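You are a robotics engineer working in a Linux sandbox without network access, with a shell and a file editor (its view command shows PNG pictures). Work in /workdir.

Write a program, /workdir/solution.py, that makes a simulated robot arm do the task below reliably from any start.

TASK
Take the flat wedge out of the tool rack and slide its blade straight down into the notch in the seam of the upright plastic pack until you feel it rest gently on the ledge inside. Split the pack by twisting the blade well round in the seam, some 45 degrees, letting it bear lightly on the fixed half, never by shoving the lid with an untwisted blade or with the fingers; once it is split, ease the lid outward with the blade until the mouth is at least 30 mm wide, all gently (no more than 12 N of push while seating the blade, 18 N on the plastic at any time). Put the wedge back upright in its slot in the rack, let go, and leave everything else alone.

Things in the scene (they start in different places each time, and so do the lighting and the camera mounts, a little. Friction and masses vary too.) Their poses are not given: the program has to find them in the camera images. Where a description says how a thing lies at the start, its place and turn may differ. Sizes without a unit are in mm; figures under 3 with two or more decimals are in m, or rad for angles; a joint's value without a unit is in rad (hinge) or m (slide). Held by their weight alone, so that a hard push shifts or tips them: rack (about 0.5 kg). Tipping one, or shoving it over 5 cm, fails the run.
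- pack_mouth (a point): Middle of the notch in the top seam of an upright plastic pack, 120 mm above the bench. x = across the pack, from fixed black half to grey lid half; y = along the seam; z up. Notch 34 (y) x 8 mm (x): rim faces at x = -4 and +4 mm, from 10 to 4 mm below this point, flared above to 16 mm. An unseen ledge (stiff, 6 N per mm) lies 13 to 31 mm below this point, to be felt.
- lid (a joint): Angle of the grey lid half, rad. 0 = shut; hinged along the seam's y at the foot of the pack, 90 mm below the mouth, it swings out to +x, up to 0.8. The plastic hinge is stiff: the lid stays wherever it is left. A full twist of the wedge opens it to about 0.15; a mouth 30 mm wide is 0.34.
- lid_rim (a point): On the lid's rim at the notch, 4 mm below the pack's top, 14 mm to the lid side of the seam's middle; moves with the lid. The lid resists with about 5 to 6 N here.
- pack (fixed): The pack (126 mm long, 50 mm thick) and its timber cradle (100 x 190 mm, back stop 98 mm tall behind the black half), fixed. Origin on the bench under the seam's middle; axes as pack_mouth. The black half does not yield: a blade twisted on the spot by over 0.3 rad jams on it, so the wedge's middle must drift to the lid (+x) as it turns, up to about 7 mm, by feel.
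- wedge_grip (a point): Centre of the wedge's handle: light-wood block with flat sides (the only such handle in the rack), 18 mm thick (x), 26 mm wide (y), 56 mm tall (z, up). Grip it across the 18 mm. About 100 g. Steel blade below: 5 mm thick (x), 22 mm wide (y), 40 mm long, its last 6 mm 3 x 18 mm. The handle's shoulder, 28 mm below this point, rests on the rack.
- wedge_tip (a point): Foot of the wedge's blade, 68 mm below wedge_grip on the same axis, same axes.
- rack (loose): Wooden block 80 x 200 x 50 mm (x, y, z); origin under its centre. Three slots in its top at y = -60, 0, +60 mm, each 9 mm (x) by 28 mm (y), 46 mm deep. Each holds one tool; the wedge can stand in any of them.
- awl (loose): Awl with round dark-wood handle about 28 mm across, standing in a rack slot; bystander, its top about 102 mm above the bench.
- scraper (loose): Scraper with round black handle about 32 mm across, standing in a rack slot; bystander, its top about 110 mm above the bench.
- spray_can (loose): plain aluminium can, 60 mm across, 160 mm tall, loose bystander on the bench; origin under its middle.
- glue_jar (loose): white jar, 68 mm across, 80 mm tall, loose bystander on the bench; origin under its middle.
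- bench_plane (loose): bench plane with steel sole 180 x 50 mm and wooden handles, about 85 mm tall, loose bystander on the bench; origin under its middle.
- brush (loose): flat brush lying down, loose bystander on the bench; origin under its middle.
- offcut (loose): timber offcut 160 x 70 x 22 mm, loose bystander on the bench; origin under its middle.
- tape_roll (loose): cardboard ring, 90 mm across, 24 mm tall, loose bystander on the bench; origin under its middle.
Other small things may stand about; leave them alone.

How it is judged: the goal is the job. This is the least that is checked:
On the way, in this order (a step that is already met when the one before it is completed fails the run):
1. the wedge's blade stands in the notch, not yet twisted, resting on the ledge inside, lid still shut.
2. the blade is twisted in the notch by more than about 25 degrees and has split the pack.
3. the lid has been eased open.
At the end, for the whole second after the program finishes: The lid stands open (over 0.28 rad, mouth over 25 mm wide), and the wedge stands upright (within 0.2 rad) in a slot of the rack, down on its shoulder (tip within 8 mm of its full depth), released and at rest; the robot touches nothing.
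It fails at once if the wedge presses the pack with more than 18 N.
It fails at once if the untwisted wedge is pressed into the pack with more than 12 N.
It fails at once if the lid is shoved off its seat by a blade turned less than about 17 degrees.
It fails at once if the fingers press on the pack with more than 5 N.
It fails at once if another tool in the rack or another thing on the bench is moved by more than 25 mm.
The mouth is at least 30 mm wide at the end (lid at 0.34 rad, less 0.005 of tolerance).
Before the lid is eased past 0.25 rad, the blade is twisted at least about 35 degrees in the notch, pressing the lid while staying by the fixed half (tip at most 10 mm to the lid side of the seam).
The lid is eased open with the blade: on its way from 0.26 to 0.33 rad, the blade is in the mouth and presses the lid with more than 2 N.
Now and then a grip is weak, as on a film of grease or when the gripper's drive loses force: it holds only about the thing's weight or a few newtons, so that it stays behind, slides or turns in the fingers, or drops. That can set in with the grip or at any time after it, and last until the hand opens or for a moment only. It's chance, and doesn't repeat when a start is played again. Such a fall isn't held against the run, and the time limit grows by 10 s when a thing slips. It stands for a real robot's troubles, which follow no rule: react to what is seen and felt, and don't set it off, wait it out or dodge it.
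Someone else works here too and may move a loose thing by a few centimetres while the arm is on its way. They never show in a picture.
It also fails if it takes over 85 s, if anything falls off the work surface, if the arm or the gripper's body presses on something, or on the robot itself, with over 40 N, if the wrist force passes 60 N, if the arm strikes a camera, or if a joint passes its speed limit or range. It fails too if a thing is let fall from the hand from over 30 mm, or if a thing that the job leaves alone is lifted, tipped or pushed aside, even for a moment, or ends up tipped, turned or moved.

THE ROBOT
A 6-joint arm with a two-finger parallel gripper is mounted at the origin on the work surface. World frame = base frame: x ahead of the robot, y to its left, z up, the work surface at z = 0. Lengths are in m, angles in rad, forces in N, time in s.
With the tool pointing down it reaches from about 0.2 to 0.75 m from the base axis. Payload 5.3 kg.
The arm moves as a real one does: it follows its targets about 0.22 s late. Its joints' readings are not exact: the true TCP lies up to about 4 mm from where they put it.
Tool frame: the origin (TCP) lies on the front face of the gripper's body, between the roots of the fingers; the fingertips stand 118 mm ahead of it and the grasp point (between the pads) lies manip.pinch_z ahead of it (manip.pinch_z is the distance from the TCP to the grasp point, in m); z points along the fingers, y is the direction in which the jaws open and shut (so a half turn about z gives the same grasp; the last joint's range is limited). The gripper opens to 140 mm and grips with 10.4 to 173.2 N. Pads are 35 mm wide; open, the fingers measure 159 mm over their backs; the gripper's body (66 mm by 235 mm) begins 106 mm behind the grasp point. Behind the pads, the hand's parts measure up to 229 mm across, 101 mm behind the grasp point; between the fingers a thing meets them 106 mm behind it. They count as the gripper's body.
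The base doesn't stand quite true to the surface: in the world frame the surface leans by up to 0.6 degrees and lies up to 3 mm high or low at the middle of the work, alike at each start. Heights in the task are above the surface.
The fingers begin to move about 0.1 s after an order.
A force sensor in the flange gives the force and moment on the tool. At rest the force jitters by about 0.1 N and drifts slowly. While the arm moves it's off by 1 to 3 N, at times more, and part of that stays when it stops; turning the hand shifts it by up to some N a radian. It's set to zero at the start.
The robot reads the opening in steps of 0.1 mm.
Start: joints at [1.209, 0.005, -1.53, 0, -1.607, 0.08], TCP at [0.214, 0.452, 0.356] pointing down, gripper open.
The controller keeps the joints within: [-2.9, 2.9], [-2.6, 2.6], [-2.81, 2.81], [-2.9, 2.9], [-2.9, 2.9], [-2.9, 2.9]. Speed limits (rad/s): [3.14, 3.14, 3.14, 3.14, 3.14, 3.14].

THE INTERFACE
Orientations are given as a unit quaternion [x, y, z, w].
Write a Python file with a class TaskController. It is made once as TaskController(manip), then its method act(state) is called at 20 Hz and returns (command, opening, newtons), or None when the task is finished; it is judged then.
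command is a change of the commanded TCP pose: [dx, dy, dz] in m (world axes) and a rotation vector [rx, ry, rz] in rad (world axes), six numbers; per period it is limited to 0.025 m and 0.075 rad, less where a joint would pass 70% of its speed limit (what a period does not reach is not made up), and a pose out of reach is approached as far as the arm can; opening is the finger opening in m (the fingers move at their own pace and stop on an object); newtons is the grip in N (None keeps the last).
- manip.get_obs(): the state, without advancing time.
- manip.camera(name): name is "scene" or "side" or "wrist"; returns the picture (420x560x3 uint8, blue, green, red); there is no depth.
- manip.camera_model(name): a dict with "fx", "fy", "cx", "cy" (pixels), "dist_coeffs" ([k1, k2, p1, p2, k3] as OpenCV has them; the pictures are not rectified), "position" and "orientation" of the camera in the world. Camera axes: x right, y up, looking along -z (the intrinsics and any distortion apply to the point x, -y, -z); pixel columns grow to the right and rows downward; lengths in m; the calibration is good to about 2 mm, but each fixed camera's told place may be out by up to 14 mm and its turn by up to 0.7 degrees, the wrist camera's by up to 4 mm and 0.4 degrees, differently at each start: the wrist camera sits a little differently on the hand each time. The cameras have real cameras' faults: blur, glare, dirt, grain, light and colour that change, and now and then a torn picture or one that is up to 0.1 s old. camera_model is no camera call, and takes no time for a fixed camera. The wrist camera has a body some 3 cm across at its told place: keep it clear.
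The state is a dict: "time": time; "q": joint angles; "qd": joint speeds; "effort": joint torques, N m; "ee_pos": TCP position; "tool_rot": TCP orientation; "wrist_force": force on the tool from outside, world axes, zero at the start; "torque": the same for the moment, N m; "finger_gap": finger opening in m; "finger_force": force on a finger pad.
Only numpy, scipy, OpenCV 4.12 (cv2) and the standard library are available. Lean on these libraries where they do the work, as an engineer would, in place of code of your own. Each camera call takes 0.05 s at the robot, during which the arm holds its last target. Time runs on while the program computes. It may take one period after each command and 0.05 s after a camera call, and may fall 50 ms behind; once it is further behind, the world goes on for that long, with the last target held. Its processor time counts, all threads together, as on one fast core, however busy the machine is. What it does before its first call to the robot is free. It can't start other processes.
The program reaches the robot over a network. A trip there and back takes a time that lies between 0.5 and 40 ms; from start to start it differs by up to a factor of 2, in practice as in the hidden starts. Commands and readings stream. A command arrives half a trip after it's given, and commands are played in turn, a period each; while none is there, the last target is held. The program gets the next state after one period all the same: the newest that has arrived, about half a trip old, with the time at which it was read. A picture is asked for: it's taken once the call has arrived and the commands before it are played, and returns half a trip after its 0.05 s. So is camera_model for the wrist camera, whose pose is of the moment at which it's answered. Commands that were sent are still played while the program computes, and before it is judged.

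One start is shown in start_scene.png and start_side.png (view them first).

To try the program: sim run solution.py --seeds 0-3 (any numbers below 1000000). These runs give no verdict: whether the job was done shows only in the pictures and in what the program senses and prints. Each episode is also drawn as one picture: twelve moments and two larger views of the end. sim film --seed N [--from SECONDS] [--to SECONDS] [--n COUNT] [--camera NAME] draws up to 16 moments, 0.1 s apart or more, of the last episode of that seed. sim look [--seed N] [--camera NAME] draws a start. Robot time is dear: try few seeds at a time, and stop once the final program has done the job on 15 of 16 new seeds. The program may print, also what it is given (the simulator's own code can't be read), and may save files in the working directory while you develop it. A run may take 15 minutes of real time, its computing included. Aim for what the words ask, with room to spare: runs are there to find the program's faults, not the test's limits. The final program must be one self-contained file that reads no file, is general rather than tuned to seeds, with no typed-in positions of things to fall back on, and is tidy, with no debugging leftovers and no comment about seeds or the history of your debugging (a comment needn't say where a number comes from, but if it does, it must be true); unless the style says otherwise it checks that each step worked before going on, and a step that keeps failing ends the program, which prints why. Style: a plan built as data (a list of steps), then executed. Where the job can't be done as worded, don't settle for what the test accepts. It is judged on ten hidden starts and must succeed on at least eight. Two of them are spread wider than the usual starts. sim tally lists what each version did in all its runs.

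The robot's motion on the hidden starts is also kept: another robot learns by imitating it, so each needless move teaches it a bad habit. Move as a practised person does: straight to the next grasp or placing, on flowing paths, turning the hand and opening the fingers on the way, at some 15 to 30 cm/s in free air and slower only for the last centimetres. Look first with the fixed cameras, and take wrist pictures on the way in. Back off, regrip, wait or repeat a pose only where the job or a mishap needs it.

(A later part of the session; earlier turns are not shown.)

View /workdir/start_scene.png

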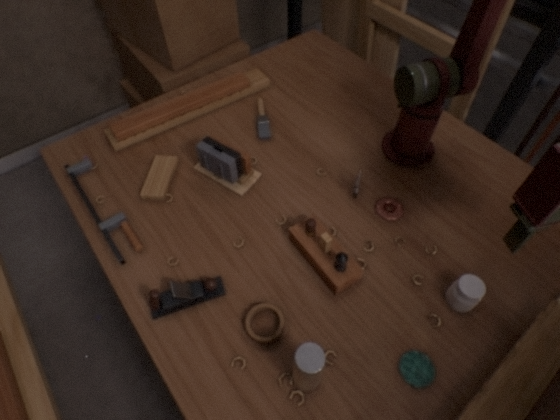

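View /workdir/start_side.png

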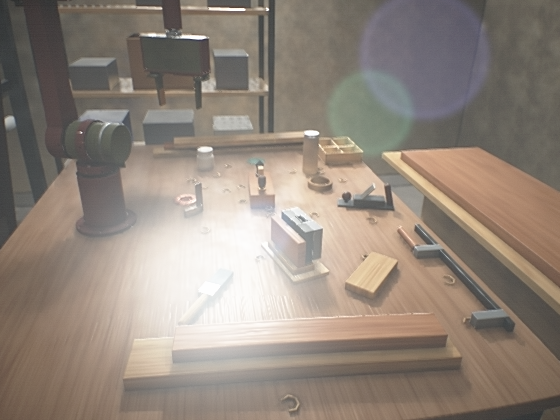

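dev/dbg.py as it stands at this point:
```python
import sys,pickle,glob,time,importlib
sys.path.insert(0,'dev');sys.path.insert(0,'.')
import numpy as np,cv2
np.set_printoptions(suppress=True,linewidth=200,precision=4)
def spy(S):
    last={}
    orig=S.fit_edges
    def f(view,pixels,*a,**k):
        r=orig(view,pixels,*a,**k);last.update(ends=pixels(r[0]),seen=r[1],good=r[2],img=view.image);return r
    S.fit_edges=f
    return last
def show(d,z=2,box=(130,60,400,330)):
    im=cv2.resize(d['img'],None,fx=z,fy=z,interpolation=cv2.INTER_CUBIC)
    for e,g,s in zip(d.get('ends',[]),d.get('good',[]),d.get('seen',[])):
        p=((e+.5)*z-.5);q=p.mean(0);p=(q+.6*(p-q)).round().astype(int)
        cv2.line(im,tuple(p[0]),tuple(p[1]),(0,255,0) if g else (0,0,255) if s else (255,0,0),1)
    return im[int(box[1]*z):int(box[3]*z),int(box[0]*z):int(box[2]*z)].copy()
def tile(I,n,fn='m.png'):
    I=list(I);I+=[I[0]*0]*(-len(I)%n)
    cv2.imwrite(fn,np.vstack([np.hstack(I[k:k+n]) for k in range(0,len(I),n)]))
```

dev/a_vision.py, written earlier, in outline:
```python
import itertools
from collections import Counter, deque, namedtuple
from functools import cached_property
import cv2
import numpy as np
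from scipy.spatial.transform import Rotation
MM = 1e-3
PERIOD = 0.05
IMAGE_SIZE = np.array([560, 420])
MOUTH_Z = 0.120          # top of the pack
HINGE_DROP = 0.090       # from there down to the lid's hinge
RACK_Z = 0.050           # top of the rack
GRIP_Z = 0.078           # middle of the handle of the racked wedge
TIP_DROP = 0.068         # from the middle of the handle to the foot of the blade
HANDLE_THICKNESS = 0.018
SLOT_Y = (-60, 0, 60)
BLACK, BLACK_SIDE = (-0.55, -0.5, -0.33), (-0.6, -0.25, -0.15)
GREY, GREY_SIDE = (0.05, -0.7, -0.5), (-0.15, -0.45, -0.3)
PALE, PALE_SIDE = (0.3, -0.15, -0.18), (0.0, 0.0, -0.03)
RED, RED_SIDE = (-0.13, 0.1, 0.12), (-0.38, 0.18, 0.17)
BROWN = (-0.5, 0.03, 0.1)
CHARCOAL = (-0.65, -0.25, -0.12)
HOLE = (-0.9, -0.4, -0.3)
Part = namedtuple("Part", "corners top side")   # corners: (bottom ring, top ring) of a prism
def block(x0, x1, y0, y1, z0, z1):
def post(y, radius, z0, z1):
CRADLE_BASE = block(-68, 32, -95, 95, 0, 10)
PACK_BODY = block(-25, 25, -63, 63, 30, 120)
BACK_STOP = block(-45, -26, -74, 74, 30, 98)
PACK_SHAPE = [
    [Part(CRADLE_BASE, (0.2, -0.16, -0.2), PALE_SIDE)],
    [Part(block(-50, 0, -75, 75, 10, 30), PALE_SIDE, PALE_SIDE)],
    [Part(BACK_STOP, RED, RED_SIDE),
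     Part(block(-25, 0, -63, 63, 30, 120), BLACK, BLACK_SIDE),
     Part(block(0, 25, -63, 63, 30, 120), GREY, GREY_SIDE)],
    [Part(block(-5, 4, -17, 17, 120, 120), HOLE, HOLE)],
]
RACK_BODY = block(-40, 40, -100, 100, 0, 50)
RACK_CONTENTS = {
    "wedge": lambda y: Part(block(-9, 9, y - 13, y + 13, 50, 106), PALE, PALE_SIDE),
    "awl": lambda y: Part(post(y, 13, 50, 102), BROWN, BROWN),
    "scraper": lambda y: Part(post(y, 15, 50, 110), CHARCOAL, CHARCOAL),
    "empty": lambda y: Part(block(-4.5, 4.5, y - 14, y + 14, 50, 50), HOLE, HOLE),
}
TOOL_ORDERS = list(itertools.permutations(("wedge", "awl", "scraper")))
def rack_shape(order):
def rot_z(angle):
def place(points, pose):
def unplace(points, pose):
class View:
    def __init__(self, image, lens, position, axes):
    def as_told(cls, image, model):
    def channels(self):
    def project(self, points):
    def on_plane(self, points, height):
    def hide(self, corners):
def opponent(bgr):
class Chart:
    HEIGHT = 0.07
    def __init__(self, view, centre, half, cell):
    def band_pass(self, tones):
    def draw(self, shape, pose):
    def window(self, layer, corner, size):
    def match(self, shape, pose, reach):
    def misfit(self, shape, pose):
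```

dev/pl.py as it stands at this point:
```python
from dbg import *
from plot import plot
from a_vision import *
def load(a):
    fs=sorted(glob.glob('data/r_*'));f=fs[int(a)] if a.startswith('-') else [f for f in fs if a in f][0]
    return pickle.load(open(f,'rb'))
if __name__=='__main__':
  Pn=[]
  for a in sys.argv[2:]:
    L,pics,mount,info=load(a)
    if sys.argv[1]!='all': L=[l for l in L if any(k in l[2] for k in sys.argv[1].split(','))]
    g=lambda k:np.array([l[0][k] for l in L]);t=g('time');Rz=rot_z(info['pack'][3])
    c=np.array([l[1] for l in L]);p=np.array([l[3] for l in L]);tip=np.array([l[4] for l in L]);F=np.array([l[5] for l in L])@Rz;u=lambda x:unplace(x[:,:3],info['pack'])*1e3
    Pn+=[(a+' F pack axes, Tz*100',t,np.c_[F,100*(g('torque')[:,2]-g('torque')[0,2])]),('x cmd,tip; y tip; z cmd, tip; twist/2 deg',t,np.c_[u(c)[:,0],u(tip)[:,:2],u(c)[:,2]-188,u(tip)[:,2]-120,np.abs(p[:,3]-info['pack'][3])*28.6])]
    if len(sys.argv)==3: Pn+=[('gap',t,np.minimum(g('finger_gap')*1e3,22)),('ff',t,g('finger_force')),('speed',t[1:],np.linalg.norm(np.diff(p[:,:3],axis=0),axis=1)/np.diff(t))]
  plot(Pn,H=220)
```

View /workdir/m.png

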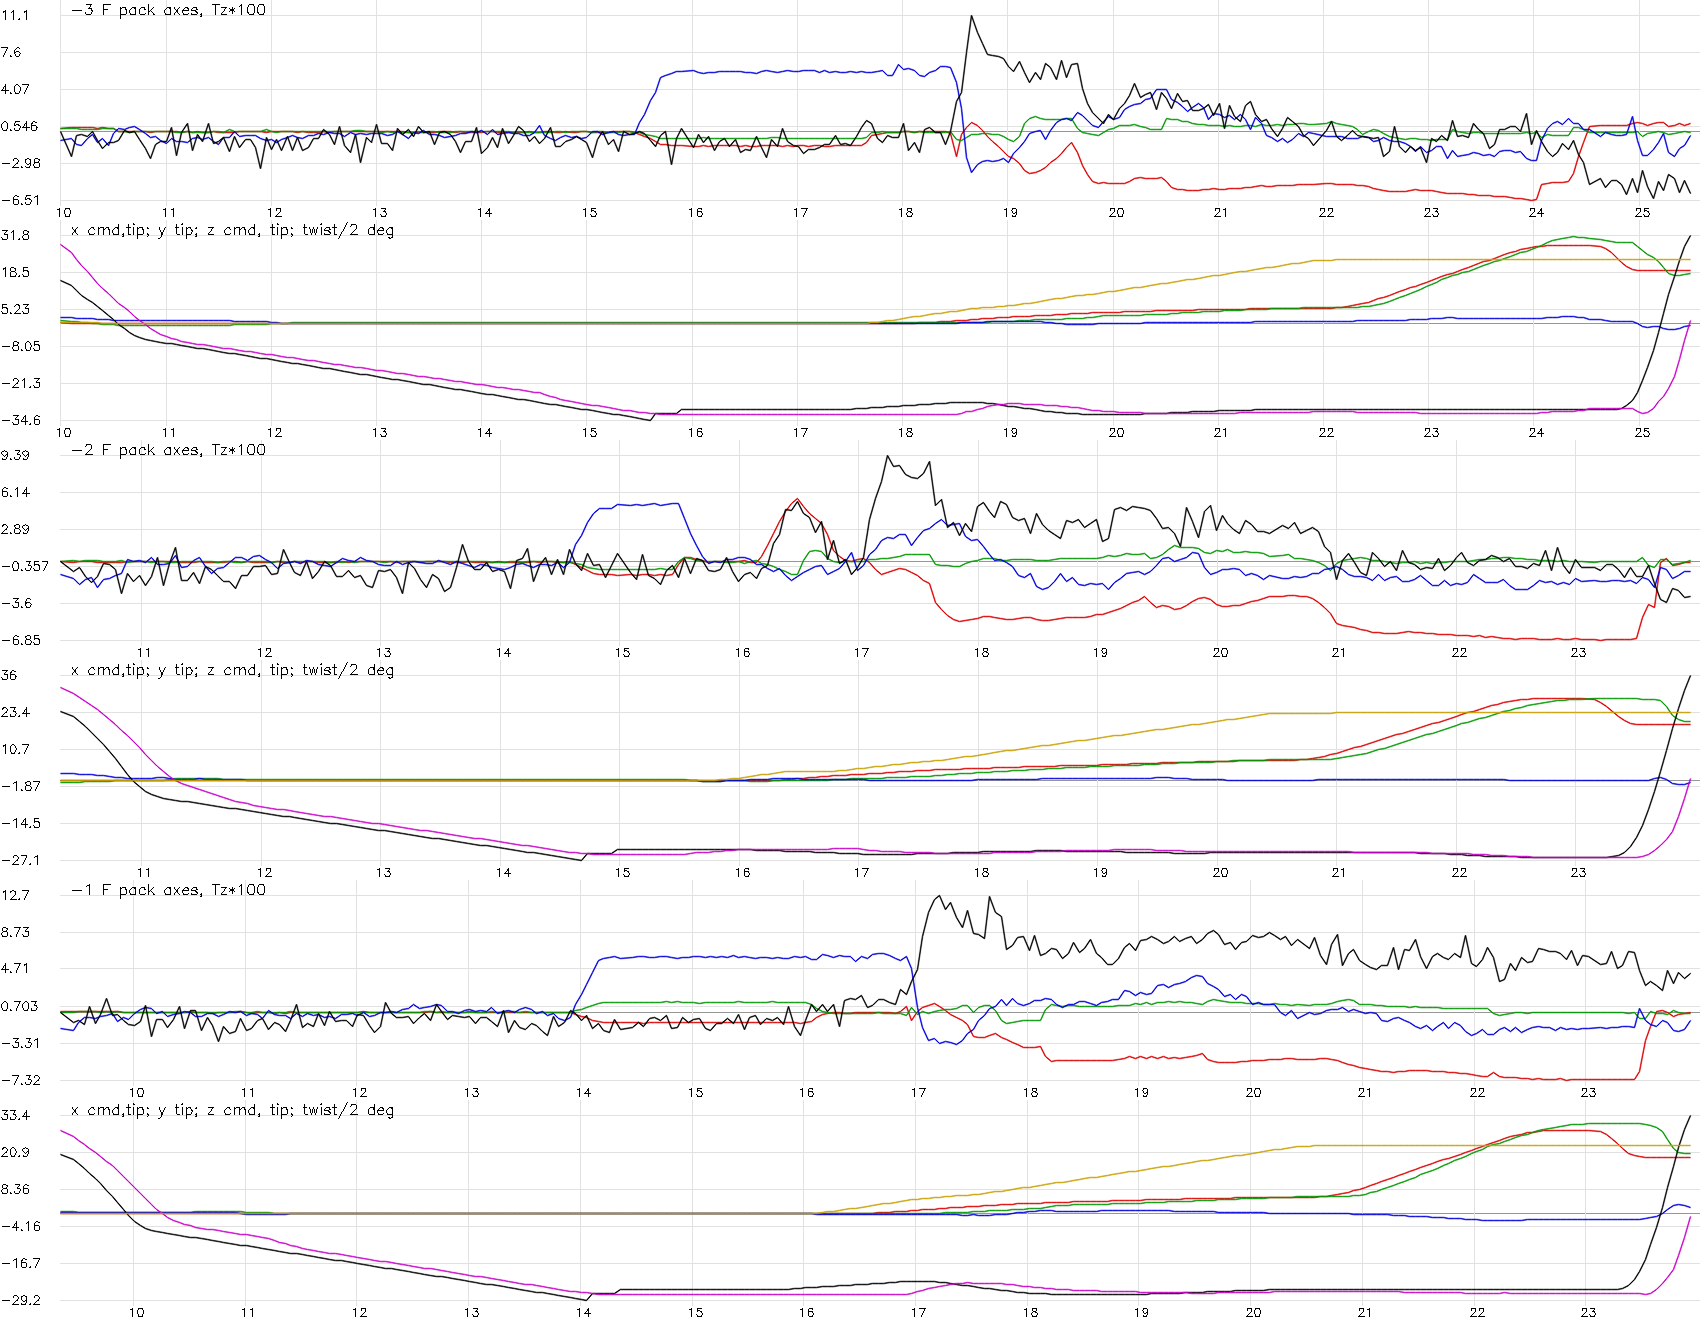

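```bash
cd /workdir; cat > dev/ov.py <<'E'
from dbg import *
import a_vision as S
from a_vision import *
from pl import load
last=spy(S);I=[]
def mk(p):
    v=View(*p[2:6]);v.hidden=p[6];return v
if __name__=='__main__':
 for a in sys.argv[1:]:
  L,pics,mount,info=load(a);row=[]
  for p in pics:
    v=mk(p);st=p[0];last.clear();last['img']=v.image
    if st in('reach_wedge','carry_to_slot','let_go'):
        order=tuple('empty' if n=='wedge' and st=='carry_to_slot' else n for n in info['order']);r0=info['rack']*[1,1,0,1]+[.007,.005,-.004,.03]
        sc,r=match_near(Chart(v,r0[:2],(.2,.2),.004),rack_shape(order),r0,.06,np.linspace(-.24,.24,7));print(st,round(sc,2),r,*fit_rack(v,r,order))
    elif st=='carry_to_notch':
        r0=info['pack']*[1,1,0,1]+[.007,.005,-.004,.03]
        sc,r=match_near(Chart(v,r0[:2],(.2,.2),.004),PACK_SHAPE,r0,.04,(-.1,0,.1));print(st,round(sc,2),r,*fit_pack(v,r))
    else: continue
    row.append(show(last,2,(175,80,335,340)))
  I+=row[:6]
 tile(I,6)
E
python3 dev/ov.py -3 -2 -1
```

View /workdir/m.png

```text
reach_wedge 0.33 [ 0.4842 -0.2521 -0.004   0.1117] [ 0.488  -0.2564 -0.0062  0.1675] [ 0.4774 -0.1942 -0.0062  0.1709] 0.8823529411764706 1.0
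reach_wedge 0.4 [ 0.4842 -0.2441 -0.004   0.1917] [ 0.4809 -0.2486 -0.0072  0.125 ] [ 0.4738 -0.1876 -0.0072  0.1186] 0.6428571428571429 0.8529411764705882
carry_to_notch 0.47 [ 0.6362  0.1017 -0.004  -0.3065] [ 0.6379  0.1017 -0.0036 -0.3421] 0.7
carry_to_notch 0.24 [ 0.6362  0.1017 -0.004  -0.3065] [ 0.6371  0.1007  0.0008 -0.3376] 0.9285714285714286
carry_to_slot -0.07 [ 0.4882 -0.2401 -0.004   0.2717] [ 0.4825 -0.2475 -0.0043  0.195 ] [ 0.4701 -0.188  -0.0043  0.1949] 0.7857142857142857 0.7142857142857143
carry_to_slot 0.04 [ 0.4882 -0.2441 -0.004   0.2717] [ 0.4828 -0.2463 -0.0036  0.1782] [ 0.4731 -0.1868 -0.0036  0.1783] 1.0 0.8571428571428571
let_go 0.34 [ 0.4842 -0.2441 -0.004   0.1917] [ 0.4813 -0.2492 -0.0037  0.1608] [ 0.4721 -0.1879 -0.0037  0.1604] 0.75 0.8235294117647058
reach_wedge 0.4 [ 0.5904 -0.1795 -0.004  -0.2916] [ 0.5923 -0.178  -0.0029 -0.3162] [ 0.574  -0.2335 -0.0029 -0.3166] 1.0 0.7619047619047619
reach_wedge 0.42 [ 0.5904 -0.1795 -0.004  -0.2916] [ 0.5914 -0.1775 -0.0035 -0.3151] [ 0.5736 -0.2338 -0.0035 -0.32  ] 0.9545454545454546 0.8823529411764706
carry_to_notch 0.44 [ 0.4929  0.1371 -0.004  -0.2618] [ 0.4941  0.1374 -0.0042 -0.2884] 0.9523809523809523
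carry_to_notch 0.36 [ 0.4969  0.1411 -0.004  -0.2618] [ 0.4939  0.1361 -0.0069 -0.292 ] 0.9534883720930233
carry_to_slot 0.43 [ 0.5904 -0.1795 -0.004  -0.2916] [ 0.5912 -0.1778 -0.0024 -0.3197] [ 0.5719 -0.2343 -0.0024 -0.3197] 0.9130434782608695 0.6
carry_to_slot 0.42 [ 0.5904 -0.1795 -0.004  -0.2916] [ 0.591  -0.1772 -0.0037 -0.3219] [ 0.5721 -0.2336 -0.0037 -0.3219] 0.9565217391304348 0.75
let_go 0.41 [ 0.5904 -0.1795 -0.004  -0.2916] [ 0.5914 -0.1767 -0.0012 -0.3212] [ 0.5731 -0.2332 -0.0012 -0.3273] 0.96 0.6764705882352942
reach_wedge 0.45 [ 0.5767  0.1112 -0.004  -0.1109] [ 0.5794  0.1089 -0.0039 -0.0542] [ 0.5804  0.1097 -0.0039 -0.0599] 0.8846153846153846 0.9117647058823529
reach_wedge 0.49 [ 0.5807  0.1112 -0.004  -0.0309] [ 0.5785  0.1097 -0.006  -0.0629] [ 0.58    0.1089 -0.006  -0.0739] 0.6363636363636364 0.8235294117647058
carry_to_notch 0.13 [ 0.57   -0.2556 -0.004   0.3529] [ 0.5712 -0.2571 -0.0051  0.3236] 0.9473684210526315
carry_to_notch 0.21 [ 0.57   -0.2556 -0.004   0.3529] [ 0.571  -0.2565 -0.0036  0.3231] 0.9767441860465116
carry_to_slot 0.24 [ 0.5807  0.1112 -0.004  -0.0309] [ 0.579   0.1112 -0.004  -0.042 ] [ 0.58    0.111  -0.004  -0.0421] 0.6190476190476191 0.6
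carry_to_slot 0.27 [ 0.5807  0.1112 -0.004  -0.0309] [ 0.5794  0.1099 -0.0049 -0.0383] [ 0.5807  0.1102 -0.0049 -0.0385] 0.6 1.0
let_go 0.43 [ 0.5807  0.1112 -0.004  -0.0309] [ 0.5778  0.1102 -0.0065 -0.0614] [ 0.5808  0.1088 -0.0065 -0.0683] 0.8571428571428571 0.9117647058823529
```

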